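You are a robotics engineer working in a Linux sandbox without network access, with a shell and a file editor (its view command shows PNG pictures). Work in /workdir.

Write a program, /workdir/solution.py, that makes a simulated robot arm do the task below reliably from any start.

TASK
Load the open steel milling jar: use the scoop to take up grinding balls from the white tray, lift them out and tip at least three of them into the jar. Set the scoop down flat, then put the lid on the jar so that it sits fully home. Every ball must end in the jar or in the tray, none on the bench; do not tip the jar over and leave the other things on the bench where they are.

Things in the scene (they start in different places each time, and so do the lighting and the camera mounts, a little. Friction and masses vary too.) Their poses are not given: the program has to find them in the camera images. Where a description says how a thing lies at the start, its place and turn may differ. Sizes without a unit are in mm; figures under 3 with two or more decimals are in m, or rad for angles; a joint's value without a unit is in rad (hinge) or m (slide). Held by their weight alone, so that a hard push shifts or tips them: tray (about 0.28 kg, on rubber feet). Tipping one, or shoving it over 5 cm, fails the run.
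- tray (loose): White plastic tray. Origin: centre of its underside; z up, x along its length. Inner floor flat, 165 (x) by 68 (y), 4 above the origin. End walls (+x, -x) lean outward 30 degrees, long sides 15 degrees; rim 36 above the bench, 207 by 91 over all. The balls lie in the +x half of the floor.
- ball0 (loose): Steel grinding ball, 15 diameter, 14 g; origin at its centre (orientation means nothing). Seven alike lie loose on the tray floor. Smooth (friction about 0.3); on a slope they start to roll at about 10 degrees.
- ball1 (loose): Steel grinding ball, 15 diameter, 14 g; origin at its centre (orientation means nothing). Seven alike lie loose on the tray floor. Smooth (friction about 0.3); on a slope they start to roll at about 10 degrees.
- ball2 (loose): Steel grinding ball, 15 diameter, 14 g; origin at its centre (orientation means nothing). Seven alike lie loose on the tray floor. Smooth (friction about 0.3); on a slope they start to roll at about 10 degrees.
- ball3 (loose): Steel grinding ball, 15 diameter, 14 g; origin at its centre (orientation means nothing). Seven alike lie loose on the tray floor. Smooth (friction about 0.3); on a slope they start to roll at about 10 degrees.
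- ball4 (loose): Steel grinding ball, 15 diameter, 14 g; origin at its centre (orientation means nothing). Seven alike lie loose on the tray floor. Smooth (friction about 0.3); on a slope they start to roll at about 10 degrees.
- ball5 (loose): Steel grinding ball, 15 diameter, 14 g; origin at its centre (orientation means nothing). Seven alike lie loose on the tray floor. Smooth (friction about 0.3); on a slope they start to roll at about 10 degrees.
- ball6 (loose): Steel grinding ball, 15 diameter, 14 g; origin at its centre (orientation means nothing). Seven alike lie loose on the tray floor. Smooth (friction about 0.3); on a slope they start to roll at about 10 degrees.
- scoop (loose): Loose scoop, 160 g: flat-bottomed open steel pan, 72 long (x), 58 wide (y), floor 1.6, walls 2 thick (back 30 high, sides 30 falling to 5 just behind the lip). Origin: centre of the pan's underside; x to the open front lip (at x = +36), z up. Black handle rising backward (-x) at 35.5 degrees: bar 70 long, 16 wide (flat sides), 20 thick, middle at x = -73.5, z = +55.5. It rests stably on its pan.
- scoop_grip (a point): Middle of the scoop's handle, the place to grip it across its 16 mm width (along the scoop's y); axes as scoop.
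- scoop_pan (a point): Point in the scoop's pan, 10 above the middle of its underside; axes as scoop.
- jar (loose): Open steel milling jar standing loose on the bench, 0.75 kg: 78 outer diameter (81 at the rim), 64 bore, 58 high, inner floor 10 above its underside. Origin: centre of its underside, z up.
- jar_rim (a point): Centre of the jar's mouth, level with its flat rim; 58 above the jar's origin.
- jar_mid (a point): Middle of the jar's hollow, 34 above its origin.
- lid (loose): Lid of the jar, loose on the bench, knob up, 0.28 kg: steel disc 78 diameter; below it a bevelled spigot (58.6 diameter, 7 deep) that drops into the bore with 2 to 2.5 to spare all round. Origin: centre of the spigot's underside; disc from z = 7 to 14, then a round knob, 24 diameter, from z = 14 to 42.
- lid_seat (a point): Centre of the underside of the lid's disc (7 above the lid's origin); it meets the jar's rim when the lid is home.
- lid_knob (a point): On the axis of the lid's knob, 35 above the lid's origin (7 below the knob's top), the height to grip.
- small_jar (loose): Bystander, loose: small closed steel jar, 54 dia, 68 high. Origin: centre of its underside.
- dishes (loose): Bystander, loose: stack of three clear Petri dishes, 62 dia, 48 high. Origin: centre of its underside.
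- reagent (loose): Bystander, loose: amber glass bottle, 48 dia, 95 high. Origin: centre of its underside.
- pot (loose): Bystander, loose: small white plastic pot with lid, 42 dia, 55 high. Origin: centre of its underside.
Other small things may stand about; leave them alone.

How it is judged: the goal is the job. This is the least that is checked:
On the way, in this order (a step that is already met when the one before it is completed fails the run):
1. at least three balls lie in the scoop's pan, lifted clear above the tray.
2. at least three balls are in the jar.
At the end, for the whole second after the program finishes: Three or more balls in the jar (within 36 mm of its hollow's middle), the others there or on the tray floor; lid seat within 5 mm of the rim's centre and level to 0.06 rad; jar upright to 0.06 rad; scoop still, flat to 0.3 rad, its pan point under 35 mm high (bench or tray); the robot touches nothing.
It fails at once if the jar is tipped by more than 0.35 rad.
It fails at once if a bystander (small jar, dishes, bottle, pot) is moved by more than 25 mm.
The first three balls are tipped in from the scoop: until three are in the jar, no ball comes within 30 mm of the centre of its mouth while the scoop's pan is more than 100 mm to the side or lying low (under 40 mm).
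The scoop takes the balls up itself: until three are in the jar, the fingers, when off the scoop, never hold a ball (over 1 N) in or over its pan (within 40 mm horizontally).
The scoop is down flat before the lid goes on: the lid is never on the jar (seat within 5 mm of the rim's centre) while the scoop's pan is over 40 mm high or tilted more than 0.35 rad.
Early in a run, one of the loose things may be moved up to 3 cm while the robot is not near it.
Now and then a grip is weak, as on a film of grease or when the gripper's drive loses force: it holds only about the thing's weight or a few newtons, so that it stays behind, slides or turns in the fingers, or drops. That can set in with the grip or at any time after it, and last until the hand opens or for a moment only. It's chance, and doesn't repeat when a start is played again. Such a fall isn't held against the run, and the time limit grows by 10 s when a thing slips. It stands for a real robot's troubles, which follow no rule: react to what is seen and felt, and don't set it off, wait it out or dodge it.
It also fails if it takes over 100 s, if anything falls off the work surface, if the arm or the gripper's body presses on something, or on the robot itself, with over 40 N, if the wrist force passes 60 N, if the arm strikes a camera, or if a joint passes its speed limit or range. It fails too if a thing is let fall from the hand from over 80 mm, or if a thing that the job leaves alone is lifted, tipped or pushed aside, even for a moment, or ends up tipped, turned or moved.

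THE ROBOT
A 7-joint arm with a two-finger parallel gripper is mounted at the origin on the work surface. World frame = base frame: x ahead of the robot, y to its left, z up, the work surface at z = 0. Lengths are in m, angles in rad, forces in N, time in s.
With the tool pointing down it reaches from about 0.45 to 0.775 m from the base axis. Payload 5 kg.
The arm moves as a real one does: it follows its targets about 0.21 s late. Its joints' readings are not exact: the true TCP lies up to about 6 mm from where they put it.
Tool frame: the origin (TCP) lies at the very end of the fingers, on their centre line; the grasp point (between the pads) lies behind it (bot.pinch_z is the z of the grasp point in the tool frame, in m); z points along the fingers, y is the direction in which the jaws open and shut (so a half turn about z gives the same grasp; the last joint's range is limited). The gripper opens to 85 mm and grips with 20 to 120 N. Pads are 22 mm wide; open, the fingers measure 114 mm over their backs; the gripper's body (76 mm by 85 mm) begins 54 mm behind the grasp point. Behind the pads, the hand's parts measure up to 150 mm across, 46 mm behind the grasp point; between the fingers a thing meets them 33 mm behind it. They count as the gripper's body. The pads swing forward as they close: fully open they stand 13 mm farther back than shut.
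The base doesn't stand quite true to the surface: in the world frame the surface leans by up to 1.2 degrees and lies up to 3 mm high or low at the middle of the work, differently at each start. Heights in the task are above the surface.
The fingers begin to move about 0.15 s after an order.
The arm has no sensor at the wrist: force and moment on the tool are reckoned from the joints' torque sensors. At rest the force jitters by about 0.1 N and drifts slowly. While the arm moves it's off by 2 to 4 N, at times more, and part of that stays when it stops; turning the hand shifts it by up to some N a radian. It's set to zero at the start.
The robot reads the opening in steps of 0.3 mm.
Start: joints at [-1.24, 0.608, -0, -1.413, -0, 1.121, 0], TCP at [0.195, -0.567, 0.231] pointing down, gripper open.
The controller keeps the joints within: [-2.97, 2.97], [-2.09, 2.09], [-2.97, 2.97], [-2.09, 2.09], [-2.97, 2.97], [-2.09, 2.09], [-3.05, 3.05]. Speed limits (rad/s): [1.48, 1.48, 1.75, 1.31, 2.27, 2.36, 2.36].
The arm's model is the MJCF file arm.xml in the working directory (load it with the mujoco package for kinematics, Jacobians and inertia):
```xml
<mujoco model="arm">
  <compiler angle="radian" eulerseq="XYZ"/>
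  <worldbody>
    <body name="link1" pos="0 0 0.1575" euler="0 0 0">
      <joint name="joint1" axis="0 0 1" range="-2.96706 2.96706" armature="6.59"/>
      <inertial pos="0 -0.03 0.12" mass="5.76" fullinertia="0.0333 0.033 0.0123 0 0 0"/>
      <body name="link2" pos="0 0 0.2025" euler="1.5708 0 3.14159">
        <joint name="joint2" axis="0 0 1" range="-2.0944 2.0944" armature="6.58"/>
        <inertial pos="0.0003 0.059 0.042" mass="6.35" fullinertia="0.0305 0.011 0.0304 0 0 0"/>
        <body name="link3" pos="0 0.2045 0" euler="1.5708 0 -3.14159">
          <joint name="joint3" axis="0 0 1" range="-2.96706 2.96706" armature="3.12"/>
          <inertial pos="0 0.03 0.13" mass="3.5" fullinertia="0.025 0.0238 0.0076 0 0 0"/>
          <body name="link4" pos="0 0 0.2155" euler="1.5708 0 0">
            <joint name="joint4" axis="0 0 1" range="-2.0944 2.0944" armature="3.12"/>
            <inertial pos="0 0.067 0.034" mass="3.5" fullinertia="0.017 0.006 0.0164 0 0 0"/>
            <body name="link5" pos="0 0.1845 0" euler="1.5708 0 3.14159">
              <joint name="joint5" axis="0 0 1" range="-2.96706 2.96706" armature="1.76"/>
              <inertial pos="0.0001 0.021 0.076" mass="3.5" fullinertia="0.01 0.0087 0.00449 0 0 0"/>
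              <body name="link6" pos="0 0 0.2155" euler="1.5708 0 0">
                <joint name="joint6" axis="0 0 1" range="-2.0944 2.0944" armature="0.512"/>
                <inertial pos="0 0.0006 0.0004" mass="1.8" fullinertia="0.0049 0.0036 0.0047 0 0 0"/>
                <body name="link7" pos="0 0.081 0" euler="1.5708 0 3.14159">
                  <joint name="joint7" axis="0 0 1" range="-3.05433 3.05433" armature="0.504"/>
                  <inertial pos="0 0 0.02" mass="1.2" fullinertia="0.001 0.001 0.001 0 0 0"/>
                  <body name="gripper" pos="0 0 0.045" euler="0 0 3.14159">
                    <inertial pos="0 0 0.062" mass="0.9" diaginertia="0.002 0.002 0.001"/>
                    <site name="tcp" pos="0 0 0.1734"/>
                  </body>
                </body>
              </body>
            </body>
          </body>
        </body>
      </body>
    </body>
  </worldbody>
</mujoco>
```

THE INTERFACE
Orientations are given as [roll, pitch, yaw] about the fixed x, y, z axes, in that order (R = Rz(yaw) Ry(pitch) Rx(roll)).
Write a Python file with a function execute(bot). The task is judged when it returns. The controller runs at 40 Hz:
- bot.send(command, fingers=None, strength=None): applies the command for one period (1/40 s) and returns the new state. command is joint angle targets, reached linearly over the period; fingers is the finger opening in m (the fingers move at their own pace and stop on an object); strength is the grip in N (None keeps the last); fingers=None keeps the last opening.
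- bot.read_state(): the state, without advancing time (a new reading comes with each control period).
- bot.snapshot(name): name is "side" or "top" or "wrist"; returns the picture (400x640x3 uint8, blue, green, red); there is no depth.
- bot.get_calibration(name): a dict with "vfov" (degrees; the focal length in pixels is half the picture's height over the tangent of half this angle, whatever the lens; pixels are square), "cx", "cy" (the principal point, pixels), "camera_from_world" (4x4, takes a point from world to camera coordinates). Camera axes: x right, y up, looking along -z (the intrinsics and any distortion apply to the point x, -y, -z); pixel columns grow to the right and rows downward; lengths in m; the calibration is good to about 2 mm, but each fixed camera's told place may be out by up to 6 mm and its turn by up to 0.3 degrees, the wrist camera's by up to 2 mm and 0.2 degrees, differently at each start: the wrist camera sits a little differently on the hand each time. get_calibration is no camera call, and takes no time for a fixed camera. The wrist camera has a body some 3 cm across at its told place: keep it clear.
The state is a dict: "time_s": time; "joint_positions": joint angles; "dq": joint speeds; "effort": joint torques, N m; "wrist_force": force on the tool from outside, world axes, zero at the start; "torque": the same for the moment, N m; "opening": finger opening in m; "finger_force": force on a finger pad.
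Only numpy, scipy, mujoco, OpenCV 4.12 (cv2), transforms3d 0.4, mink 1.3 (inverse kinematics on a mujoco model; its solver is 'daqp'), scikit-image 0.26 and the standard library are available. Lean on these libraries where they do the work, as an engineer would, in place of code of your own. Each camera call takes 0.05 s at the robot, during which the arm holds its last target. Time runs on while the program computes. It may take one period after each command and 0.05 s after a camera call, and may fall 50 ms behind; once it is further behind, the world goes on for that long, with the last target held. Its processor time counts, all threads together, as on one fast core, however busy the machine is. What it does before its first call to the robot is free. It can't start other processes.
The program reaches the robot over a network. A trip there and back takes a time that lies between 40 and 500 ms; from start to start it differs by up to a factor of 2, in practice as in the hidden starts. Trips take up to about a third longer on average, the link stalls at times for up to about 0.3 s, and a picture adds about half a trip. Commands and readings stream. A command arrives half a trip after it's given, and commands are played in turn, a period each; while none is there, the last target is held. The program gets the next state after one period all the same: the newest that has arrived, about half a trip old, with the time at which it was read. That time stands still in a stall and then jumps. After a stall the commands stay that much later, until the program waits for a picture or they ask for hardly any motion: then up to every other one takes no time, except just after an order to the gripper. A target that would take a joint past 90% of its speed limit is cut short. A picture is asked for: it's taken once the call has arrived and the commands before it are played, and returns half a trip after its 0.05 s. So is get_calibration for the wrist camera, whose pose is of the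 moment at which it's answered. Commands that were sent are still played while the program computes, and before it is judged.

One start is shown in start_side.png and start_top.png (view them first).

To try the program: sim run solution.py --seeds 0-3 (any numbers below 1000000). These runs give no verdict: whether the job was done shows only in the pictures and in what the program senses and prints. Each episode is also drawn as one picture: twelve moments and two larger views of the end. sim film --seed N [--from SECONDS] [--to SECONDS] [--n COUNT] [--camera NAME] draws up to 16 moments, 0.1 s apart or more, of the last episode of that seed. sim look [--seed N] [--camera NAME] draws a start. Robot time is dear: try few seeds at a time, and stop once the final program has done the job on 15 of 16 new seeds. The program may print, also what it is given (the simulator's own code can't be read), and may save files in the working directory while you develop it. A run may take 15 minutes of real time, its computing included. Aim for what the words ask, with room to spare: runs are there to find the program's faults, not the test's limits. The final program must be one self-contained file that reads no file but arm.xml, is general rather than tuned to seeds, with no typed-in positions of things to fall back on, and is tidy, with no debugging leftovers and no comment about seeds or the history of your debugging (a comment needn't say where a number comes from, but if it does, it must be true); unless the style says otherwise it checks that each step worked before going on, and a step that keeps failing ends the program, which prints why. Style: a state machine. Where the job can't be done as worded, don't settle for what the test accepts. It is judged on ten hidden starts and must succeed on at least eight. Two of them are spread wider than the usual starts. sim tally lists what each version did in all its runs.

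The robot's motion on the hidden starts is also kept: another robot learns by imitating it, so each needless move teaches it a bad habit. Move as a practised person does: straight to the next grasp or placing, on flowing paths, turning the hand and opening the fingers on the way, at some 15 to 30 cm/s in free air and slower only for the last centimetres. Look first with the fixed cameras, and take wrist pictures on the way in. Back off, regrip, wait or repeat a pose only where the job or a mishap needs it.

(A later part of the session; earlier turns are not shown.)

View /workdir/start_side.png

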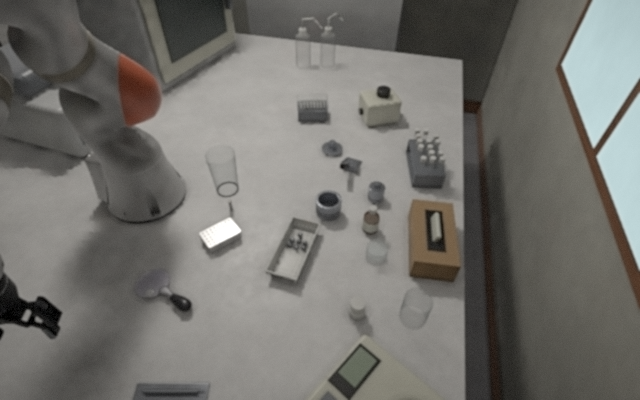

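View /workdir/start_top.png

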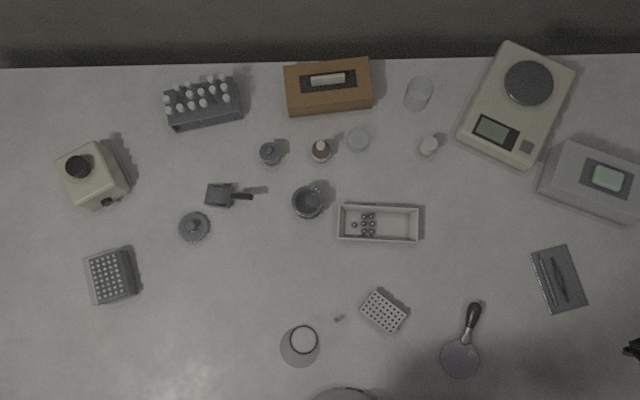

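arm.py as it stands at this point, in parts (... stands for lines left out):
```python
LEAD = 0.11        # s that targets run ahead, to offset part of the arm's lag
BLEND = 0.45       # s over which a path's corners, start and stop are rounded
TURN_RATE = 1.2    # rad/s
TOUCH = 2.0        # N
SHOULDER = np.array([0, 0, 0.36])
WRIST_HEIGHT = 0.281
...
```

```bash
cd /workdir; python - <<'E'
s=open('vis.py').read()
a=s.index("def jar_outline");b=s.index("@dataclass")
s=s[:a]+'''def jar_outline(eye):
    return np.vstack([ring(32, 58, -1, 60), ring(40.5, 56, n=30)])


def facing(circle, eye):
    """Which samples of a ring lie on the side of its cylinder that the eye can see."""
    return np.sum((eye[:2] - circle[:, :2]) * circle[:, :2], axis=1) > 0


def lid_outline(eye):
    """Where the disc's side shows, the outline is its lower edge."""
    disc, underside, knob_foot = ring(39, 13.5, n=48), ring(39, 7.5, n=48), ring(12, 14, n=20)
    disc[facing(disc, eye)] = underside[facing(disc, eye)]
    return np.vstack([disc, ring(11.7, 42, n=24), knob_foot[facing(knob_foot, eye)]])


'''+s[b:]
s=s.replace("def search(self, shape, centre, reach, yaws, step):","def search(self, shape, centre, reach, yaws, step, attitude=np.eye(4)):")
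s=s.replace('''"""Score an upright thing's outline over''','''"""Score a thing, lying in a given attitude, over''')
s=s.replace("        edges = shape.outline(self.eye * UP)\n",'''        edges = shape.outline(apply(inv(attitude), self.eye * UP))
        edges = np.c_[apply(attitude, edges[:, :3]), edges[:, 3:6] @ attitude[:3, :3].T, edges[:, 6]]
''')
s=s.replace('''            if len(points):
''','''            if len(points):
                points = apply(attitude, points[:, :3])
''')
a=s.index("    def locate(");b=s.index("    def fit(")
s=s[:a]+'''    def locate(self, shape, guess, reach, turn=0.0, tilt=0.3 * DEG):
        """Find a thing near where it is expected. Returns its pose and the fit's quality."""
        attitude = inv(upright(guess)) @ guess
        yaws = heading(guess) + np.arange(-turn, turn + 1e-6, max(2 * DEG, turn / 36))
        places, scores, turns = self.search(shape, guess[:3, 3], (reach, reach), yaws, max(1.5 * MM, reach / 50), attitude)
        best = np.unravel_index(scores.argmax(), scores.shape)
        found = pose(places[best], turns[best]) @ attitude
        sight = (self.eye - places[best]) / (self.eye - places[best])[2]
        shifts = [depth * sight + (x, y, 0) for depth in range(-12, 13, 3) for x in range(-3, 4) for y in range(-2, 3)]
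        found = self.best_of(shape, shifted_poses(found, np.array(shifts) * MM))
        return self.fit(shape, found, spread(4 * MM, 6 * MM, tilt, 3 * DEG), (4, 3, 2))

'''+s[b:]
s=s.replace("return moved(x), float(np.mean((np.abs(misses(x)) < 1) & (peak > 0.025)))","return moved(x), np.sum((np.abs(misses(x)) < 1) & (peak > 0.025)) / max(len(peak), 0.3 * len(edges))")
s=s.replace("def balls(self, region, least=0.3):","def balls(self, region, least=0.5):").replace("found.append(np.r_[best, score.max()])","found.append(best)")
s=s.replace('"""Centres of the balls in the hull of a region\'s points, which lie level with the centres."""','"""Pixels of the balls whose centres lie in the hull of a region\'s points."""')
s=s.replace('''def shifted_poses''','''def upright(T, yaw=None):
    return pose(T[:3, 3], heading(T) if yaw is None else yaw)


def at(origin, x, z, pitch=0, y=0):
    """A pose in a thing's frame, in mm and degrees."""
    return origin @ pose(np.array([x, y, z]) * MM, pitch=pitch * DEG)


def tilt_of(T):
    return np.arccos(np.clip(T[2, 2], -1, 1))


def pitch_of(T):
    return np.arctan2(-T[2, 0], T[2, 2])


def apart(A, B):
    return np.linalg.norm(A[:2, 3] - B[:2, 3])


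def shifted_poses''')
s+='''
    def new_spots(self, before):
        """Pixels of small marks that lie where an earlier picture from this camera shows bare bench."""
        def texture(tone):
            return np.sqrt(cv2.GaussianBlur((cv2.GaussianBlur(tone, (0, 0), 0.7) - cv2.medianBlur(tone, 5)) ** 2
                                            + (cv2.GaussianBlur(tone, (0, 0), 1.2) - cv2.GaussianBlur(tone, (0, 0), 4)) ** 2,
                                            (0, 0), 1.5))

        now, then = texture(self.tone), texture(before.tone)
        marked = (now > 0.06) & (now > 2.5 * then) & (self.clear > 0) & (before.clear > 0)
        _, _, stats, centres = cv2.connectedComponentsWithStats(marked.astype(np.uint8))
        return centres[1:][(stats[1:, cv2.CC_STAT_AREA] >= 15) & (stats[1:, cv2.CC_STAT_AREA] < 600)]
'''
open('vis.py','w').write(s)
s=open('arm.py').read()
s=s.replace("TOUCH = 2.0 ","TOUCH = 3.0 ")
open('arm.py','w').write(s)
E
cat > job.py <<'E'


# ---------------------------------------------------------------- the job

LIP = pose((36 * MM, 0, 0))                                # in the scoop's frame
PAN_HULL = np.array([(x, y, z) for y in (-29, 29) for x, z in ((36, 0), (36, 5), (-37, 31), (-37, 0))]) * MM
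HANDLE_HULL = np.array([on_handle(a, y, b) for a in (-40, 35) for y in (-8, 8) for b in (-10, 10)]) * MM
TRAY_HULL = np.vstack([rectangle(207, 91, 36), rectangle(170, 72, 0)])[:, :3]
JAR_HULL = np.vstack([ring(41, 0), ring(41, 58)])[:, :3]
DISC_HULL = np.vstack([ring(39, 7), ring(39, 14)])[:, :3]
PAN_LOAD = rectangle(56, 42, 9)[:, :3]                     # where the centres of balls lie in the pan
JAR_LOAD = ring(26, 17.5)[:, :3]
LID_GRIP = pose((0, 0, 39 * MM))                           # keeps the fingertips off the disc
JAWS = rectangle(36, 130, 0)                               # footprint of the part-open fingers and their links
TRAY_FLOOR, TRAY_END, JAR_RIM, LID_HOME = 4, 82.5, 58, 51  # mm
CLEAR = 0.125                                              # height at which a carried thing clears everything
HAND_CLEAR = 0.135                                         # the same for the empty hand
CARRY_PITCH = -17                                          # degrees: keeps the balls at the back of the pan
OPEN = 44 * MM
SCOOP_STRENGTH, LIGHT_STRENGTH = 50, 22                    # N
NEEDED = 3
GOOD_FIT = 0.5
REACH = 0.38, 0.82                                         # distances from the base at which to look for things


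class Failed(Exception):
    """The job cannot go on."""


class Dropped(Exception):
    """The fingers have closed on nothing."""


class Slipping(Exception):
    """The scoop has shifted in the fingers, or they have lost their force on it."""


def scoop_grip(lean):
    """The hand's pose in the scoop's frame, high enough that the handle's end stays off the palm."""
    return pose(SCOOP_GRIP, pitch=-lean) @ pose((0, 0, 5 * MM))


def resting(T, pitch):
    """The scoop pitched about its lip or heel, with that edge at the height of T."""
    pitched = pose(pitch=pitch)
    return upright(T) @ raised(pitched, -apply(pitched, PAN_HULL)[:, 2].min())


class Job:
    """A state machine: each state is a method that does one step, checks it and returns the next state."""

    def __init__(self, bot):
        self.arm = Arm(bot)
        self.tray = self.jar = self.scoop = self.lid = None    # poses in the world
        self.scoop_rest = None      # where the scoop lay at first: a free place to put it back
        self.scoop_down = True      # it lies flat, out of the way
        self.grip = None            # the hand's pose on the scoop, as it was gripped
        self.held = None            # the carried thing's pose in the hand
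        self.if_dropped = None      # the state that recovers the carried thing
        self.bench_points = {}      # origins of things seen close up
        self.clutter = None         # points covered by the things to leave alone
        self.first_view = self.view_at_rest = None
        self.load = self.in_jar = self.strokes = 0
        self.may_have_spilt = False
        self.strays = []            # places where balls seem to lie on the bench

    def run(self):
        visits = Counter()
        state = self.survey
        while state:
            visits[state] += 1
            if visits[state] > (14 if state == self.return_ball else 5):
                raise Failed(f"{state.__name__} keeps failing")
            self.say(state.__name__.replace("_", " "))
            try:
                state = state()
            except Slipping:
                self.say("  the scoop is slipping")
                self.may_have_spilt |= self.load > 0
                state = self.lay_scoop_down
            except Dropped:
                self.say("  it has slipped out of the fingers")
                self.may_have_spilt |= self.load > 0
                state = self.if_dropped
        self.say(f"done: {self.in_jar} balls in the jar, lid home")

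    def next_step(self):
        """What to do next, with the hand empty."""
        if self.may_have_spilt:
            return self.take_stock
        if self.strays:
            return self.return_ball
        if self.in_jar < NEEDED or not self.scoop_down:
            return self.pick_scoop
        return self.pick_lid

    def say(self, text):
        print(f"{self.arm.state['time_s']:5.1f} s  {text}")

    # ------------------------------------------------------------ knowing the scene

    def bench_height(self, place):
        """Height of the bench, from a nearly level plane through the things seen close up."""
        def terms(p):
            return np.array([4 * MM, (p[0] - 0.55) * 0.7 * DEG, p[1] * 0.7 * DEG])

        points = np.reshape(list(self.bench_points.values()), (-1, 3))
        rows = np.reshape([terms(p) for p in points], (-1, 3)) / (1.5 * MM)
        return terms(place) @ np.linalg.solve(rows.T @ rows + np.eye(3), rows.T @ points[:, 2] / (1.5 * MM))

    def on_bench(self, T):
        return pose((*T[:2, 3], self.bench_height(T[:3, 3])), heading(T))

    def detect(self, view, shape, yaws, taken):
        """The best match for a thing anywhere in reach, away from the places already taken."""
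        places, scores, turns = view.search(shape, np.array([0.56, 0, 0]), (0.27, 0.52), yaws, 3 * MM)
        radii = np.hypot(places[..., 0], places[..., 1])
        scores[(radii < REACH[0]) | (radii > REACH[1])] = -1
        for T in taken:
            scores[np.linalg.norm(places - T[:3, 3], axis=2) < 60 * MM] = -1
        matches = []
        for _ in range(3):
            best = np.unravel_index(scores.argmax(), scores.shape)
            T, quality = view.fit(shape, pose(places[best], turns[best]), spread(4 * MM, 0, 0, 3 * DEG), (2, 1.5))
            merit = scores[best] + 0.5 * quality + (abs(self.ball_end(view, T)) if shape is TRAY else 0)
            matches.append((merit, T, quality))
            scores[np.linalg.norm(places - places[best], axis=2) < 25 * MM] = -1
        print([round(float(m[0]), 2) for m in matches])  #DBG
        return max(matches, key=lambda match: match[0])[1:]

    @staticmethod
    def ball_end(view, tray):
        """How much more speckled the +x half of the tray's floor is than the other."""
        half = np.mgrid[10:70:2, -24:25:2, 10:11].transpose(1, 2, 3, 0)[:, :, 0] * MM
        ahead, behind = (np.diff(view.sample(view.tone, view.project(apply(tray, half * (side, 1, 1)))), axis=0).std()
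                         for side in (1, -1))
        return np.clip(3 * (ahead - behind), -0.3, 0.3)

    def hulls(self):
        return [apply(self.tray, TRAY_HULL), apply(self.jar, JAR_HULL), apply(self.lid, DISC_HULL),
                apply(self.scoop, PAN_HULL), apply(self.scoop, HANDLE_HULL)]

    def hide_things(self, view, margin):
        for hull in self.hulls():
            view.hide(hull, margin)
        return view

    def find_strays(self, view, before):
        spots = view.on_plane(self.hide_things(view, 3).new_spots(before), BALL_RADIUS)
        self.strays = [spot for spot in spots if self.arm.in_reach(pose(spot + 0.1 * UP))]

    def freest_yaw(self, place, preferred, footprint, obstacles, hand_in_place):
        """The yaw near the preferred one at which a footprint keeps clear of clutter and obstacles, and its cost."""
        tree = cKDTree(np.vstack([self.clutter] + [points[:, :2] for points in obstacles]))

        def cost(yaw):
            T = pose(place, yaw)
            gap = tree.query(apply(T, footprint[:, :3])[:, :2])[0].min()
            awkward = not self.arm.in_reach(T @ hand_in_place) or abs(wrap(yaw - np.arctan2(place[1], place[0]))) > 2.7
            return abs(yaw - preferred) + max(0, 15 * MM - gap) / (5 * MM) + 10 * awkward

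        return min(((yaw, cost(yaw)) for yaw in preferred + np.arange(-90, 91, 10) * DEG), key=lambda pair: pair[1])

    def aimed(self, T, frame, point, row):
        """Shift a frame's pose along its heading until the wrist camera has a point in a given row."""
        eye = T @ inv(frame) @ inv(self.arm.camera_from_hand)
        ray = eye[:3, :3] @ (0, (self.arm.lens["cy"] - row) / focal_length(self.arm.lens), -1)
        miss = point - eye[:3, 3] - ray * (point[2] - eye[2, 3]) / ray[2]
        ahead = upright(T)[:3, 0]
        return pose(ahead * (ahead @ miss)) @ T

    # ------------------------------------------------------------ moving and holding

    def reach_to(self, hand):
        """Take the empty hand to a pose above the things, first drawing it out from among them."""
        start = self.arm.target
        climb = HAND_CLEAR - start[2, 3]
        legs = [(start @ pose(climb * UP), CARRY)] if climb > 15 * MM else []
        self.arm.set_fingers(OPEN)
        self.arm.move(legs + [(hand, FAST)], blend=0.6)

    def look_down_on(self, place, height):
        """A wrist picture from straight above a place."""
        hand = pose((*place[:2], height), heading(self.arm.target))
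        self.reach_to(self.aimed(hand, np.eye(4), place, 120))
        return self.arm.look()

    def close_on(self, held, strength, if_dropped):
        self.held, self.if_dropped = held, if_dropped
        self.arm.set_fingers(0, strength)
        self.arm.hold()

    def release(self):
        self.arm.set_fingers(OPEN)
        self.arm.wait_for_fingers()

    def check_hold(self, leg=None):
        state = self.arm.state
        if state["opening"] < 8 * MM:
            raise Dropped
        if self.arm.strength == SCOOP_STRENGTH and state["finger_force"] < 0.4 * SCOOP_STRENGTH:
            raise Slipping

    def carry(self, legs, frame=np.eye(4), blend=BLEND):
        self.arm.move(legs, self.held @ frame, self.check_hold, blend)

    def climb(self, start, end):
        """A leg that rises toward the end, if the start is too low to carry a thing from."""
        rise, offset = CLEAR - start[2, 3], (end - start)[:3, 3] * (1, 1, 0)
        if rise < 15 * MM:
            return []
        return [(pose(rise * UP + offset * min(0.5, 0.02 / np.linalg.norm(offset))) @ start, CARRY)]

    def measure_scoop(self, view):
        """Update the scoop's pose in the hand, allowing for any turn or slide. Returns the fit's quality."""
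        hand = self.arm.hand
        turns = np.r_[0:12:0.7, 12:80:1.5, -0.7:-12:-0.7] * DEG
        slides = np.array([(x, 0, z) for x in (0, -2, 2, -5, 5) for z in (0, 3, -3, -7, -12)]) * MM
        poses = hand @ np.vstack([shifted_poses(pose(pitch=turn) @ self.held, slides) for turn in turns])
        change = np.abs(turns)[:, None] / (5 * DEG) + np.linalg.norm(slides, axis=1) / (5 * MM)
        scoop = view.best_of(SCOOP, poses, 0.06 * np.minimum(change, 1).ravel())
        scoop, quality = view.fit(SCOOP, scoop, spread(1.5 * MM, 0.7 * MM, 0.3 * DEG, DEG), (3, 2))
        self.held = inv(hand) @ scoop
        print(f"    held q={quality:.2f}", *fmt(self.grip @ self.held @ LIP))  #DBG
        return quality

    def look_with_scoop(self):
        """Take a wrist picture, check the scoop in the hand and count its load."""
        view = self.arm.look()
        self.check_hold()
        quality = self.measure_scoop(view)
        slip = self.grip @ self.held
        if quality < 0.3 or tilt_of(slip) > 9 * DEG or np.linalg.norm(apply(slip, SCOOP_GRIP) - SCOOP_GRIP) > 10 * MM:
            raise Slipping
        scoop = self.arm.hand @ self.held
        self.load = len(view.balls(apply(scoop, PAN_LOAD)))
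        print("    load", self.load)  #DBG
        view.hide(apply(scoop, PAN_HULL), 2)
        view.hide(apply(scoop, HANDLE_HULL))
        return view

    # ------------------------------------------------------------ the steps of the job

    def survey(self):
        view = self.arm.survey("top")
        found = []
        for name, shape, yaws in (("tray", TRAY, np.arange(0, 180, 3)), ("jar", JAR, np.zeros(1)),
                                  ("scoop", SCOOP, np.arange(0, 360, 5)), ("lid", LID, np.zeros(1))):
            T, quality = self.detect(view, shape, yaws * DEG, found)
            print("   ", name, f"{quality:.2f}", *fmt(T))  #DBG
            if quality < 0.35:
                self.say(f"  cannot make out the {name}")
                return self.survey
            found.append(T)
        self.tray, self.jar, self.scoop, self.lid = found
        if self.ball_end(view, self.tray) < 0:
            self.tray = self.tray @ pose(yaw=np.pi)

        self.first_view = View(view.image, self.arm.bot.get_calibration("top"))
        tint, black = view.contrast
        occupied = ndimage.binary_opening((tint > 0.9) | (black > 0.7), np.ones((3, 3)))
        occupied &= self.hide_things(view, 5).clear > 0
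        self.clutter = view.on_plane(np.argwhere(occupied[::2, ::2])[:, ::-1] * 2, 0.05)[:, :2]
        return self.pick_scoop

    def scoop_grasp(self, scoop):
        """The hand's pose on the handle. Leaning back lets the camera see past the lip, but takes more reach."""
        stroke = [at(self.tray, -6, 0, 4), at(self.tray, 76, 30, CARRY_PITCH), at(self.tray, 25, 125)]
        for lean in np.array([15, 10, 5, 0]) * DEG:
            if all(self.arm.in_reach(lip @ inv(LIP) @ scoop_grip(lean)) for lip in stroke):
                break
        grasp = scoop @ scoop_grip(min(lean, 25 * DEG + pitch_of(scoop)))
        return raised(grasp, max(0, self.bench_height(grasp[:3, 3]) + 28 * MM - grasp[2, 3]))

    def pick_scoop(self):
        self.reach_to(self.scoop_grasp(self.scoop) @ pose(85 * MM * UP))
        view = self.arm.look()
        untouched = self.scoop_rest is None
        scoop, quality = view.locate(SCOOP, self.scoop, 45 * MM, 20 * DEG, (0.3 if self.scoop_down else 4) * DEG)
        print(f"    scoop q={quality:.2f}", *fmt(scoop))  #DBG
        if quality < 0.45:
            return self.find_scoop
        self.scoop = scoop
        if untouched:
            self.scoop_rest, self.bench_points["scoop"] = scoop, scoop[:3, 3]

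        grasp = self.scoop_grasp(scoop)
        self.grip = inv(scoop) @ grasp
        self.arm.move([(grasp @ pose(35 * MM * UP), 0.15), (grasp, 0.07)])
        self.close_on(inv(self.grip), SCOOP_STRENGTH, self.find_scoop)
        if untouched:    # while the fingers close, see whether the tray is still where it was
            self.view_at_rest = self.arm.survey("top")
            tray, quality = self.view_at_rest.locate(TRAY, self.tray, 40 * MM, 10 * DEG)
            print(f"    tray top q={quality:.2f}", *fmt(tray))  #DBG
            if quality > GOOD_FIT and apart(tray, self.tray) > 8 * MM:
                self.tray = self.on_bench(tray)
        self.arm.wait_for_fingers()
        self.scoop_down, self.load = False, 0

        if pitch_of(scoop) < -25 * DEG:    # it lay on its back: it has to be put flat and gripped afresh
            self.carry([(raised(scoop, 0.07), CARRY)])
            return self.lay_scoop_down
        self.carry([(at(upright(scoop), 0, 75, CARRY_PITCH if self.strokes else 0), CARRY)])
        self.look_with_scoop()
        return self.use_scoop()

    def use_scoop(self):
        """What to do next, with the scoop in the hand."""
        if self.load and self.load + self.in_jar >= NEEDED:
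            return self.pour
        return self.park_scoop if self.in_jar >= NEEDED else self.enter_tray

    def enter_tray(self):
        """Look at the tray past the scoop, then lower the lip onto its floor behind the balls."""
        tray = self.on_bench(self.tray)
        for aside, leeway in ((-12, 22 * MM), (-70, 50 * MM)):
            over = self.aimed(at(tray, 0, CLEAR / MM, CARRY_PITCH if self.load else 0, aside),
                              self.held @ LIP, at(tray, 103, 36)[:3, 3], 32)
            self.carry(self.climb(self.arm.target @ self.held @ LIP, over) + [(over, FAST)], LIP, 0.7)
            seen, quality = self.look_with_scoop().locate(TRAY, tray, 40 * MM, 8 * DEG)
            print(f"    tray q={quality:.2f}", *fmt(seen))  #DBG
            if quality > GOOD_FIT and apart(seen, tray) < leeway:
                break
        else:
            raise Failed("cannot make out the tray from the wrist")
        self.tray = tray = upright(seen)
        self.bench_points["tray"] = tray[:3, 3]

        # Once the balls have been stirred they may lie anywhere, so go in steeply, farther back.
        x, pitch = (-45, 35) if self.strokes else (-6, 5)
        self.arm.lower([(at(tray, x + 4, 48, pitch), CARRY), (at(tray, x, TRAY_FLOOR + 6, pitch), NEAR),
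                        (at(tray, x, TRAY_FLOOR - 7, pitch), FEEL)], self.held @ LIP, self.check_hold)
        print("    touch", *fmt(inv(tray) @ self.arm.target @ self.held @ LIP))  #DBG
        self.load = 0
        return self.scoop_balls

    def scoop_balls(self):
        """Run the lip along the floor into the end wall, then tip the pan back and lift.

        The lip leaves the wall early, so that it doesn't run balls up the corners and over the rim."""
        tray = self.tray
        lip = inv(tray) @ self.arm.target @ self.held @ LIP
        slope = (self.bench_height(apply(tray, (0.1, 0, 0))) - self.bench_height(tray[:3, 3])) / 0.1

        def on_floor(x, pitch, rise=0):
            return at(tray, x, min(lip[2, 3] / MM, TRAY_FLOOR + 3) + slope * (x - lip[0, 3] / MM) + rise, pitch)

        legs = [(on_floor(0, 16), 0.08), (on_floor(35, 5), 0.08)] if self.strokes else []
        self.strokes += 1
        self.carry(legs + [(on_floor(55, 4), NEAR), (on_floor(TRAY_END, 4), 0.045),
                           (on_floor(TRAY_END + 10 * np.tan(30 * DEG), -6, 10), 0.04),
                           (on_floor(TRAY_END - 6, CARRY_PITCH, 28), 0.045),
                           (on_floor(TRAY_END - 6, CARRY_PITCH, 55), 0.08),
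                           (on_floor(TRAY_END - 6, CARRY_PITCH, 115), 0.16)], LIP)
        self.look_with_scoop()
        self.say(f"  {self.load} balls in the pan")
        return self.use_scoop()

    def pour(self):
        jar = self.on_bench(self.jar)
        pan = rectangle(70, 60, 0)[:, :3] - (65 * MM, 0, 0)
        yaw, _ = self.freest_yaw(jar[:3, 3], heading(self.arm.target), pan, [],
                                 at(np.eye(4), -45, 130, CARRY_PITCH) @ inv(self.held @ LIP))
        loaded = self.load
        for _ in range(3):
            jar = upright(jar, yaw)
            over = self.aimed(at(jar, 0, JAR_RIM + 72, CARRY_PITCH), self.held @ LIP, at(jar, 40, JAR_RIM)[:3, 3], 26)
            self.carry(self.climb(self.arm.target @ self.held @ LIP, over) + [(over, CARRY)], LIP, 0.7)
            seen, quality = self.look_with_scoop().locate(JAR, jar, 45 * MM)
            print(f"    jar q={quality:.2f}", *fmt(seen), *fmt(jar))  #DBG
            if quality > 0.7 or (quality > GOOD_FIT and apart(seen, jar) < 15 * MM):
                break
            jar = self.on_bench(seen)
        else:
            raise Failed("cannot make out the jar from the wrist")
        self.jar = jar = upright(seen, yaw)
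        self.bench_points["jar"] = jar[:3, 3]

        poured = self.load
        self.carry([(at(jar, -15, JAR_RIM + 22, -2), NEAR), (at(jar, -12, JAR_RIM + 7, 8), FINE),
                    (at(jar, -12, JAR_RIM + 7, 20), 0.02), (at(jar, -14, JAR_RIM + 7, 30), 0.03)], LIP)
        view = self.look_with_scoop()
        if self.load:    # a ball has stuck: tip further
            self.carry([(at(jar, -14, JAR_RIM + 7, 42), 0.04)], LIP)
            view = self.look_with_scoop()
        self.in_jar += poured - self.load
        seen = len(view.balls(apply(jar, JAR_LOAD), 0.6))
        self.say(f"  {poured - self.load} tipped in, {seen} to be seen past the lip")
        self.may_have_spilt |= seen == 0 or poured < loaded - 1
        return self.park_scoop

    def park_scoop(self):
        rest = self.scoop_rest @ LIP
        lip = self.arm.target @ self.held @ LIP
        away = pose((*(lip[:2, 3] + 0.1 * (rest - lip)[:2, 3]), CLEAR - 0.01), heading(lip), pitch_of(lip) / 2)
        self.arm.lower([(away, CARRY), (raised(rest, 0.1), FAST), (raised(rest, 0.035), CARRY),
                        (raised(rest, 5 * MM), 0.07), (raised(rest, -MM), 0.012)], self.held @ LIP, self.check_hold)
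        print("    touch", *fmt(inv(self.scoop_rest) @ self.arm.target @ self.held))  #DBG
        self.arm.set_fingers(OPEN)
        self.arm.hold()
        self.scoop = self.scoop_rest
        self.find_strays(self.arm.survey("top"), self.view_at_rest)
        self.arm.wait_for_fingers()
        return self.check_scoop_down()

    def check_scoop_down(self):
        scoop, quality = self.arm.look().locate(SCOOP, self.scoop_rest, 20 * MM, 6 * DEG)
        print(f"    down q={quality:.2f}", *fmt(inv(self.scoop_rest) @ scoop), self.strays)  #DBG
        if quality < 0.45:
            return self.find_scoop
        self.scoop, self.scoop_down, self.load = self.on_bench(scoop), True, 0
        return self.next_step()

    def lid_grasp(self, lid):
        """The hand's pose on the knob, turned so that the fingers keep clear of the lid's neighbours."""
        obstacles = [apply(self.scoop, line(on_handle(-10, 0, 0), on_handle(35, 0, 0))[:, :3])]
        if apart(lid, self.jar) > 60 * MM:
            obstacles.append(apply(self.jar, ring(35, 0)[:, :3]))
        yaw, _ = self.freest_yaw(lid[:3, 3], heading(self.arm.target), JAWS, obstacles, LID_GRIP)
        return lid @ pose(yaw=yaw - heading(lid)) @ LID_GRIP

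    def pick_lid(self):
        untouched = "lid" not in self.bench_points
        expected = self.on_bench(self.lid) if untouched else self.lid
        self.reach_to(raised(upright(self.lid_grasp(expected)), 0.095))
        lid, quality = self.arm.look().locate(LID, expected, 45 * MM, tilt=(0.3 if untouched else 4) * DEG)
        print(f"    lid q={quality:.2f}", *fmt(lid), *fmt(expected))  #DBG
        if quality < 0.45:
            return self.find_lid
        self.lid = lid
        self.bench_points.setdefault("lid", lid[:3, 3])

        grasp = self.lid_grasp(lid)
        self.arm.move([(grasp @ pose(45 * MM * UP), CARRY), (grasp @ pose(15 * MM * UP), NEAR), (grasp, FINE)])
        self.close_on(inv(LID_GRIP), LIGHT_STRENGTH, self.find_lid)
        self.arm.wait_for_fingers()
        return self.seat_lid

    def seat_lid(self):
        """Carry the lid over the jar, measure both in one picture, and lower the spigot into the bore."""
        start = self.arm.target @ self.held
        jar = upright(self.on_bench(self.jar), heading(start))
        self.carry([(raised(upright(start), max(0.02, 0.105 - start[2, 3])), CARRY), (raised(jar, CLEAR), FAST)], blend=0.6)
        view = self.arm.look()
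        self.check_hold()
        hand = self.arm.hand
        slides = np.array([(x, 0, z) for z in range(0, -20, -2) for x in (0, -2, 2, -4, 4)]) * MM
        poses = hand @ np.vstack([shifted_poses(pose(pitch=turn * DEG) @ self.held, slides) for turn in (0, -4, 4, -8, 8)])
        lid = view.best_of(LID, poses, 0.06 * (np.arange(len(poses)) > 0))
        lid, quality = view.fit(LID, lid, spread(2 * MM, 1.5 * MM, 0.5 * DEG, 0), (4, 3, 2))
        self.held = inv(hand) @ lid
        print(f"    lid held q={quality:.2f}", *fmt(self.held))  #DBG
        view.hide(apply(lid, DISC_HULL), 2)
        seen, quality = view.fit(JAR, jar, spread(3 * MM, 0.3 * MM, 0.2 * DEG, 0), (6, 4, 2))
        print(f"    jar q={quality:.2f}", *fmt(seen), *fmt(jar))  #DBG
        if quality < GOOD_FIT:
            seen, quality = view.locate(JAR, jar, 35 * MM)
            if quality > GOOD_FIT and apart(seen, jar) > 6 * MM:
                self.say("  the jar has been moved")
                self.jar = seen
                return self.seat_lid
        self.jar = jar = upright(seen if quality > GOOD_FIT else jar)

        self.arm.lower([(at(jar, 0, LID_HOME + 30), 0.15), (at(jar, 0, LID_HOME + 10), FINE),
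                        (at(jar, 0, LID_HOME + 1), FEEL)], self.held, self.check_hold)
        print("    touch", *fmt(inv(jar) @ self.arm.target @ self.held))  #DBG
        self.release()
        return self.check_lid

    def check_lid(self):
        self.reach_to(pose((*self.jar[:2, 3], self.jar[2, 3] + 0.165), heading(self.arm.target)))
        home = at(self.jar, 0, LID_HOME)
        self.lid, quality = self.arm.look().locate(LID, home, 20 * MM, tilt=4 * DEG)
        print(f"    lid q={quality:.2f}", *fmt(inv(self.jar) @ self.lid))  #DBG
        if quality < 0.45:
            return self.find_lid
        if apart(self.lid, home) < 5 * MM and abs(self.lid[2, 3] - home[2, 3]) < 6 * MM and tilt_of(self.lid) < 3.5 * DEG:
            return None
        self.say("  the lid is not home")
        return self.pick_lid

    # ------------------------------------------------------------ putting mishaps right

    def lay_scoop_down(self):
        """Put a scoop that hangs askew back in its place, lip first, to grip it afresh."""
        self.arm.set_fingers(0, LIGHT_STRENGTH)    # so that it can turn back in the fingers
        self.measure_scoop(self.arm.look())
        self.check_hold()
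        scoop = self.arm.hand @ self.held
        if abs(pitch_of(scoop)) < 20 * DEG and scoop[2, 3] < self.bench_height(scoop[:3, 3]) + 25 * MM:
            self.scoop = upright(scoop)
            self.release()
            return self.find_scoop

        rest = self.scoop_rest @ LIP
        hand_pitch = np.clip(-pitch_of(self.held), -30 * DEG, 30 * DEG)

        def hand_at(droop, height):
            place = raised(rest, height) @ pose(pitch=droop) @ inv(self.held @ LIP)
            return pose(place[:3, 3], heading(rest), hand_pitch)

        droop = pitch_of(self.held) + hand_pitch
        start, over = self.arm.target, hand_at(droop, 0.02)
        legs = [(over, CARRY)]
        if apart(start, over) > 0.12:
            high = hand_at(droop, 0.105)
            legs = [(raised(start, max(0.001, high[2, 3] - start[2, 3])), CARRY), (high, CARRY)] + legs
        self.arm.move(legs, until=self.check_hold)
        self.measure_scoop(self.arm.look())
        droop = pitch_of(self.held) + hand_pitch
        self.arm.move([(hand_at(droop, 0.012), NEAR)]
                      + [(hand_at(share * droop, 0), FINE if share == 1 else NEAR) for share in np.linspace(1, 0, 6)])
        self.release()
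        self.scoop = self.scoop_rest
        return self.check_scoop_down()

    def recover(self, shape, last_seen, attitudes, turn):
        """Look for a thing that has left the hand: from above where it was lost, else over the whole bench."""
        lost = self.on_bench(self.arm.hand @ self.held if self.held is not None else last_seen)
        self.held = None
        for _ in range(2):
            view = self.look_down_on(lost[:3, 3], 0.19)
            matches = [view.locate(shape, guess, 0.11, turn, 4 * DEG) for guess in attitudes(lost)]
            for m in matches: print(f"    match q={m[1]:.2f}", *fmt(m[0]))  #DBG
            found, quality = max(matches, key=lambda match: match[1])
            if quality > 0.55:
                return found
            yaws = np.arange(0, 2 * turn + 1e-6, 5 * DEG)
            lost = self.on_bench(self.detect(self.survey_unhindered(), shape, yaws, [self.jar])[0])
        return None

    def find_scoop(self):
        def attitudes(lost):
            return [resting(lost, pitch * DEG) for pitch in (0, -43, -18, 18)]

        scoop = self.recover(SCOOP, self.scoop, attitudes, np.pi)
        if scoop is None:
            raise Failed("the scoop is lost, or lies so that its handle cannot be gripped")
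        self.scoop, self.load = scoop, 0
        self.scoop_down = tilt_of(scoop) < 6 * DEG and abs(scoop[2, 3] - self.bench_height(scoop[:3, 3])) < 9 * MM
        if self.scoop_down:
            self.scoop = upright(scoop)
        return self.next_step()

    def find_lid(self):
        def attitudes(lost):
            return [lost, raised(lost, 0.02)] + [at(self.jar, 0, LID_HOME + 4)] * int(apart(lost, self.jar) < 0.12)

        self.lid = self.recover(LID, self.lid, attitudes, 0)
        if self.lid is None:
            raise Failed("the lid is lost, or lies so that its knob cannot be gripped")
        return self.pick_lid

    def survey_unhindered(self):
        """Swing the arm out of the top camera's way and take a picture."""
        hand = self.arm.target
        bearing = np.copysign(1.05, hand[1, 3])
        self.reach_to(pose((0.55 * np.cos(bearing), 0.55 * np.sin(bearing), 0.24), heading(hand)))
        self.arm.hold(0.1)
        return self.arm.survey("top")

    def take_stock(self):
        """After a spill: count the balls in the jar and find those on the bench."""
        view = self.look_down_on(at(self.jar, 0, JAR_RIM)[:3, 3], 0.15)
        jar, quality = view.locate(JAR, self.on_bench(self.jar), 45 * MM)
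        if quality > GOOD_FIT:
            self.jar = jar
        self.in_jar = len(view.balls(apply(self.jar, JAR_LOAD), 0.65))
        self.find_strays(self.survey_unhindered(), self.first_view)
        self.may_have_spilt = False
        self.say(f"  {self.in_jar} balls in the jar, {len(self.strays)} places to clear on the bench")
        return self.next_step()

    def return_ball(self):
        """Pick one ball off the bench and put it back in the tray."""
        spot = min(self.strays, key=lambda place: np.linalg.norm(place - self.arm.target[:3, 3]))
        level = self.bench_height(spot) + BALL_RADIUS
        view = self.hide_things(self.look_down_on(np.r_[spot[:2], level], HAND_CLEAR), 1)
        pixels = view.balls(ring(45, 0)[:, :3] + (*spot[:2], level), 0.55)
        balls = [ball for ball in view.on_plane(np.reshape(pixels, (-1, 2)), level)
                 if np.linalg.norm(self.clutter - ball[:2], axis=1).min() > 5 * MM]
        self.strays = [place for place in self.strays if np.linalg.norm((place - spot)[:2]) > 25 * MM] + balls
        print("    balls", np.round(balls, 3).tolist())  #DBG
        if not balls:
            return self.next_step()

        def approach(index):
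            others = [ball + ring(4, 0, n=6)[:, :3] for ball in balls[:index] + balls[index + 1:]]
            fingers = np.vstack([rectangle(16, 10, 0)[:, :3] + (0, side * 22 * MM, 0) for side in (1, -1)])
            return self.freest_yaw(balls[index], heading(self.arm.target), fingers, self.hulls() + others, pose())

        index = min(range(len(balls)), key=lambda i: approach(i)[1])
        ball = pose(balls[index], approach(index)[0])
        held = pose((0, 0, -14.5 * MM))    # at the fingertips, which stay just off the bench
        self.arm.set_fingers(30 * MM)
        self.arm.lower([(raised(ball, 0.06), FAST), (raised(ball, 0.02), 0.15), (raised(ball, 4 * MM), FINE),
                        (ball, 0.012)], held, lambda: None)
        self.close_on(held, LIGHT_STRENGTH, self.take_stock)
        if self.arm.wait_for_fingers() < 8 * MM:
            return self.return_ball
        self.strays = [place for place in self.strays if place is not balls[index]]
        count = len(self.strays)
        drop = at(self.tray, 20 + 15 * (count % 3), TRAY_FLOOR + 20)
        self.carry([(raised(ball, 0.105), FAST), (raised(drop, 0.09), FAST), (raised(drop, 0.03), FAST), (drop, 0.15)])
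        self.arm.set_fingers(24 * MM)
        self.arm.wait_for_fingers()
        return self.next_step()


def fmt(T): return np.round(T[:3,3]*1e3,1).tolist(),np.round(Rotation.from_matrix(T[:3,:3]).as_euler('xyz')/DEG,1).tolist()  #DBG


def execute(bot):
    try:
        Job(bot).run()
    except Failed as reason:
        print(f"Stopped: {reason}.")
E
cat vis.py arm.py job.py > build.py
cat > t_s.py <<'E'
from show import *
ims=[]
for r in sys.argv[1:]:
    d=load(r);tops=[p for p in d['pics'] if p[0]=='top'];c=d['cal']['top'][0]
    if len(tops)<3: continue
    for a in(0,1):
        A,B=View(tops[a][1],c),View(tops[-1][1],c);s=B.new_spots(A);im=B.image.copy()
        for p in s: cv2.circle(im,tuple(p.astype(int)),8,(0,0,255))
        ims.append(im)
cv2.imwrite('m.png',sheet(ims,2))
E
python t_s.py 0 3; sim run dev.py --seeds 3-6
```

View /workdir/m.png

```text
seed 3: ran (38.33 s, 1.28 s of it while the program computed)
  peaks (forces smoothed over 0.04 s; joint_speed as a share of its limit): {'wrist_N': 13.62, 'joint_speed': 0.58}
  printed:
      0.1 s  survey
    [1.25, 0.87, 0.66]
        tray 0.91 [555.9, -128.4, 0.0] [0.0, 0.0, 92.3]
    [1.95, 1.02, 0.72]
        jar 1.00 [552.8, 153.4, 0.0] [0.0, 0.0, 0.0]
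    [1.79, 1.35, 1.3]
        scoop 0.70 [465.3, 321.4, 0.0] [0.0, 0.0, 72.3]
    [1.43, 0.72, 0.75]
        lid 0.85 [648.6, 241.8, 0.0] [0.0, 0.0, 0.0]
      0.4 s  pick scoop
        scoop q=0.84 [438.2, 330.3, -2.4] [0.0, -0.2, 75.8]
        tray top q=0.90 [556.0, -128.6, -1.1] [0.0, 0.0, 92.2]
        held q=0.87 [35.9, -0.0, -0.2] [0.0, 0.0, 0.1]
        load 0
      8.4 s  enter tray
        held q=0.86 [36.0, 0.0, -0.3] [-0.0, -0.1, 0.2]
        load 0
        tray q=0.84 [556.0, -118.7, -2.5] [-0.1, 0.0, 93.1]
        touch [-6.0, -0.0, 3.6] [-0.0, 5.0, -0.0]
     13.7 s  scoop balls
        held q=0.90 [36.1, -0.3, -0.9] [0.0, -0.0, -0.1]
        load 5
     17.4 s    5 balls in the pan
     17.4 s  pour
        held q=0.91 [36.1, -0.3, -1.0] [0.0, -0.1, -0.1]
        load 5
        jar q=0.88 [551.1, 160.9, 2.3] [-0.1, -0.0, 92.8] [552.8, 153.4, -2.3] [0.0, 0.0, 92.8]
        held q=0.68 [35.2, -0.4, -2.0] [-0.0, 0.5, 0.0]
        load 0
     22.6 s    5 tipped in, 4 to be seen past the lip
     22.6 s  park scoop
        touch [-0.0, -0.0, -0.2] [-0.0, 0.0, -0.0]
        down q=0.91 [0.1, 0.0, -0.4] [-0.1, -0.2, -0.2] []
     26.3 s  pick lid
        lid q=0.85 [644.2, 250.1, 0.7] [0.0, -0.1, 0.0] [648.6, 241.8, 1.1] [0.0, 0.0, 0.0]
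     30.9 s  seat lid
        lid held q=0.97 [-0.5, -0.3, -38.9] [0.0, -0.1, 0.0]
        jar q=0.82 [549.7, 163.0, -0.4] [-0.0, 0.0, 75.8] [551.1, 160.9, -0.4] [0.0, 0.0, 75.8]
        touch [-0.0, 0.0, 52.0] [0.0, 0.0, 0.0]
     35.6 s  check lid
        lid q=0.71 [2.7, 0.1, 52.4] [-1.9, -1.4, 0.0]
     36.9 s  done: 5 balls in the jar, lid home
    saved 4
seed 4: ran (45.36 s, 1.49 s of it while the program computed)
  peaks (forces smoothed over 0.04 s; joint_speed as a share of its limit): {'wrist_N': 51.36, 'joint_speed': 0.69}
  printed:
      0.1 s  survey
    [1.01, 0.48, 0.6]
        tray 0.85 [650.8, -233.2, 0.0] [0.0, 0.0, 77.8]
    [1.81, 1.2, 0.88]
        jar 0.94 [446.8, 49.3, 0.0] [0.0, 0.0, 0.0]
    [2.0, 1.35, 0.99]
        scoop 0.85 [469.1, 300.4, 0.0] [0.0, 0.0, 95.5]
    [1.47, 0.89, 0.64]
        lid 0.90 [599.3, 251.7, 0.0] [0.0, 0.0, -0.0]
      0.3 s  pick scoop
        scoop q=0.81 [457.2, 323.3, 1.3] [0.1, -0.1, 96.9]
        tray top q=0.76 [653.9, -236.2, -12.6] [-0.0, 0.0, 77.6]
        held q=0.64 [35.6, 1.1, 0.0] [0.1, 0.0, 0.5]
        load 0
      8.6 s  enter tray
        held q=0.46 [35.5, 0.7, -0.2] [0.1, 0.1, 0.3]
        load 0
        tray q=0.90 [658.4, -225.4, 0.3] [0.0, -0.0, 78.7]
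        touch [-6.0, -0.0, 4.8] [-0.0, 5.0, -0.0]
     14.1 s  scoop balls
        held q=0.72 [35.5, 0.1, -0.4] [0.2, 0.2, 0.1]
        load 5
     17.7 s    5 balls in the pan
     17.7 s  pour
        held q=0.66 [35.4, -0.1, -0.6] [0.2, 0.3, -0.0]
        load 5
        jar q=0.88 [451.1, 55.2, 4.5] [0.1, -0.0, 78.4] [446.8, 49.3, 0.8] [0.0, 0.0, 78.4]
        held q=0.68 [34.7, 0.2, -2.0] [0.2, 1.0, 0.2]
        load 0
     23.5 s    5 tipped in, 2 to be seen past the lip
     23.5 s  park scoop
        touch [-0.0, -0.0, 0.2] [0.0, -0.0, -0.0]
        down q=0.72 [0.2, 0.9, 0.9] [0.0, 0.0, 1.2] [array([0.5102281 , 0.08022198, 0.0075    ])]
     27.4 s  return ball
        balls []
     29.5 s  pick lid
        lid q=0.95 [600.8, 257.4, -6.2] [0.0, 0.1, -0.0] [599.3, 251.7, 0.7] [0.0, 0.0, -0.0]
     32.8 s  seat lid
     33.5 s    it has slipped out of the fingers
     33.5 s  find lid
        match q=0.86 [600.0, 259.4, -8.5] [0.2, -0.2, 96.8]
        match q=0.77 [598.5, 261.5, 15.1] [-0.1, 0.3, 96.8]
     34.9 s  pick lid
        lid q=0.90 [600.7, 256.7, -7.2] [0.4, -0.2, 96.8] [600.0, 259.4, -8.5] [0.2, -0.2, 96.8]
     37.6 s  seat lid
        lid held q=0.69 [1.0, -0.2, -37.3] [-0.0, -0.0, -0.0]
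        jar q=0.64 [450.0, 55.9, 3.0] [-0.0, 0.0, 96.8] [451.1, 55.2, 3.0] [0.0, 0.0, 96.8]
        touch [-0.0, 0.0, 52.0] [0.0, 0.0, 0.0]
     42.7 s  check lid
        lid q=0.81 [2.9, 0.9, 54.1] [0.6, -1.6, -0.0]
     43.9 s  done: 5 balls in the jar, lid home
    saved 6
seed 5: ran (43.53 s, 1.47 s of it while the program computed)
  peaks (forces smoothed over 0.04 s; joint_speed as a share of its limit): {'wrist_N': 8.61, 'joint_speed': 0.53}
  printed:
      0.1 s  survey
    [1.14, 0.96, 0.6]
        tray 0.86 [519.3, -46.6, 0.0] [0.0, 0.0, 83.4]
    [1.92, 1.02, 0.92]
        jar 0.93 [690.6, 172.1, 0.0] [0.0, 0.0, 0.0]
    [2.04, 1.43, 0.98]
        scoop 0.81 [615.5, 291.7, 0.0] [0.0, 0.0, 74.2]
    [1.41, 0.99, 0.85]
        lid 0.88 [482.7, 402.1, 0.0] [0.0, 0.0, 0.0]
      0.6 s  pick scoop
        scoop q=0.73 [613.1, 299.3, 2.9] [-0.0, -0.2, 74.1]
        tray top q=0.77 [521.1, -46.5, -12.1] [0.1, 0.0, 83.5]
        held q=0.64 [36.0, -0.4, 0.6] [0.0, -0.3, 0.1]
        load 0
      8.8 s  enter tray
        held q=0.86 [36.1, -0.8, 0.5] [0.0, -0.3, -0.1]
        load 0
        tray q=0.87 [523.9, -38.4, -3.7] [0.0, -0.0, 84.4]
        touch [-6.0, -0.0, 4.3] [-0.0, 5.0, -0.0]
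     13.6 s  scoop balls
        held q=0.87 [36.1, -0.6, -0.2] [0.0, -0.3, 0.0]
        load 4
     17.3 s    4 balls in the pan
     17.3 s  pour
        held q=0.91 [36.3, -0.5, -0.1] [0.1, -0.5, 0.1]
        load 4
        jar q=0.85 [709.9, 166.7, 5.2] [-0.0, -0.0, 84.5] [690.6, 172.1, 0.8] [0.0, 0.0, 84.5]
        held q=0.62 [35.5, -0.7, -1.2] [0.1, 0.1, -0.1]
        load 0
     22.6 s    4 tipped in, 3 to be seen past the lip
     22.6 s  park scoop
        touch [-0.0, 0.0, 0.3] [0.0, 0.0, -0.0]
        down q=0.81 [0.0, 0.2, 1.3] [-0.0, -0.2, 0.5] []
     26.1 s  pick lid
        lid q=0.80 [478.7, 406.2, 4.6] [-0.0, 0.0, -0.0] [482.7, 402.1, 2.2] [0.0, 0.0, 0.0]
     30.1 s  seat lid
     30.9 s    it has slipped out of the fingers
     30.9 s  find lid
        match q=0.74 [479.4, 405.9, 7.5] [-1.5, 0.8, 74.3]
        match q=0.67 [479.4, 405.2, 10.1] [-1.9, 2.0, 74.3]
     32.2 s  pick lid
        lid q=0.81 [478.9, 406.1, 4.6] [0.1, 0.5, 74.3] [479.4, 405.9, 7.5] [-1.5, 0.8, 74.3]
     35.4 s  seat lid
        lid held q=0.81 [-0.1, -0.5, -39.3] [0.1, -0.1, 0.0]
        jar q=0.79 [709.7, 168.5, 3.4] [-0.0, 0.0, 74.3] [709.9, 166.7, 3.4] [0.0, 0.0, 74.3]
        touch [-0.0, 0.0, 52.0] [0.0, 0.0, 0.0]
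     40.8 s  check lid
        lid q=0.75 [2.4, 0.3, 50.2] [0.9, -1.3, 0.0]
     42.1 s  done: 4 balls in the jar, lid home
    saved 5
seed 6: ran (59.93 s, 1.47 s of it while the program computed)
  peaks (forces smoothed over 0.04 s; joint_speed as a share of its limit): {'wrist_N': 40.99, 'joint_speed': 0.5}
  printed:
      0.1 s  survey
    [1.01, 0.64, 0.56]
        tray 0.76 [457.4, -194.3, 0.0] [0.0, 0.0, 86.8]
    [1.79, 1.08, 0.8]
        jar 0.97 [464.5, -14.3, 0.0] [0.0, 0.0, 0.0]
    [1.8, 0.93, 0.84]
        scoop 0.66 [609.8, 313.5, 0.0] [0.0, 0.0, 85.0]
    [1.38, 0.94, 0.71]
        lid 0.77 [362.2, 255.6, 0.0] [0.0, 0.0, 0.0]
      0.4 s  pick scoop
        scoop q=0.80 [592.3, 310.8, 4.4] [0.1, -0.1, 85.5]
        tray top q=0.74 [457.6, -195.2, -5.6] [-0.0, -0.0, 86.6]
        held q=0.74 [35.9, 0.8, 0.1] [0.0, 0.0, -0.0]
        load 0
      8.6 s  enter tray
        held q=0.70 [28.6, 0.7, -21.9] [0.1, 4.8, 0.2]
     11.8 s    the scoop is slipping
     11.8 s  lay scoop down
        held q=0.70 [28.6, 0.7, -21.9] [0.1, 4.8, 0.2]
        held q=0.60 [28.6, 0.8, -21.6] [0.1, 4.7, 0.4]
        down q=0.71 [-2.4, 0.9, 0.3] [0.1, 0.1, -0.1] []
     17.8 s  pick scoop
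        scoop q=0.84 [590.1, 308.4, 4.2] [0.0, -0.1, 84.9]
        held q=0.72 [35.6, 0.3, 0.1] [0.0, 0.0, -0.5]
        load 0
     22.6 s  enter tray
        held q=0.67 [35.7, -0.9, 0.2] [0.0, -0.0, -0.5]
        load 0
        tray q=0.83 [460.6, -185.7, 3.2] [0.1, -0.0, 87.1]
        touch [-6.0, 0.0, 5.2] [0.0, 5.0, -0.0]
     27.8 s  scoop balls
        held q=0.74 [35.8, -0.6, 0.3] [0.1, -0.1, -0.1]
        load 5
     31.4 s    5 balls in the pan
     31.4 s  pour
        held q=0.71 [35.8, -0.1, 0.3] [0.1, -0.1, 0.3]
        load 5
        jar q=0.81 [467.2, -7.4, 5.9] [0.1, 0.0, 87.6] [464.5, -14.3, 3.4] [0.0, 0.0, 87.6]
        held q=0.72 [35.2, -0.5, -1.1] [0.1, 0.6, 0.1]
        load 0
     36.1 s    5 tipped in, 4 to be seen past the lip
     36.1 s  park scoop
        touch [0.1, -0.2, -0.1] [-0.0, -0.0, -0.0]
        down q=0.69 [0.2, 0.7, 0.9] [0.0, 0.0, 1.0] []
     40.5 s  pick lid
        lid q=0.81 [364.8, 259.1, 0.2] [-0.0, 0.0, -0.0] [362.2, 255.6, 5.6] [0.0, 0.0, 0.0]
     44.7 s  seat lid
        lid held q=0.59 [0.2, -0.5, -38.3] [-0.0, -0.0, 0.0]
        jar q=0.83 [466.9, -6.5, 3.6] [-0.0, 0.0, 85.3] [467.2, -7.4, 3.6] [0.0, 0.0, 85.3]
        touch [-0.0, 0.0, 52.0] [0.0, 0.0, 0.0]
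     49.8 s  check lid
        lid q=0.72 [3.9, 0.9, 57.1] [0.9, -1.3, 0.0]
     51.1 s    the lid is not home
     51.1 s  pick lid
        lid q=0.77 [466.3, -2.4, 62.1] [0.9, -1.6, 85.3] [466.3, -2.6, 60.6] [0.9, -1.3, 85.4]
     54.2 s  seat lid
        lid held q=0.71 [-3.0, -0.1, -39.7] [0.1, 4.0, -0.0]
        jar q=0.81 [467.0, -6.6, 3.6] [0.0, -0.0, 85.3] [466.9, -6.5, 3.6] [0.0, 0.0, 85.3]
        touch [0.0, 0.0, 58.6] [0.0, -0.0, 0.0]
     57.1 s  check lid
        lid q=0.93 [-2.1, -0.4, 49.7] [0.4, -0.0, -0.0]
     58.5 s  done: 5 balls in the jar, lid home
    saved 7
seed 3 drawn, picture: /workdir/pics/film_10_3.png
seed 4 drawn, picture: /workdir/pics/film_10_4.png
seed 5 drawn, picture: /workdir/pics/film_10_5.png
seed 6 drawn, picture: /workdir/pics/film_10_6.png
4 run
```

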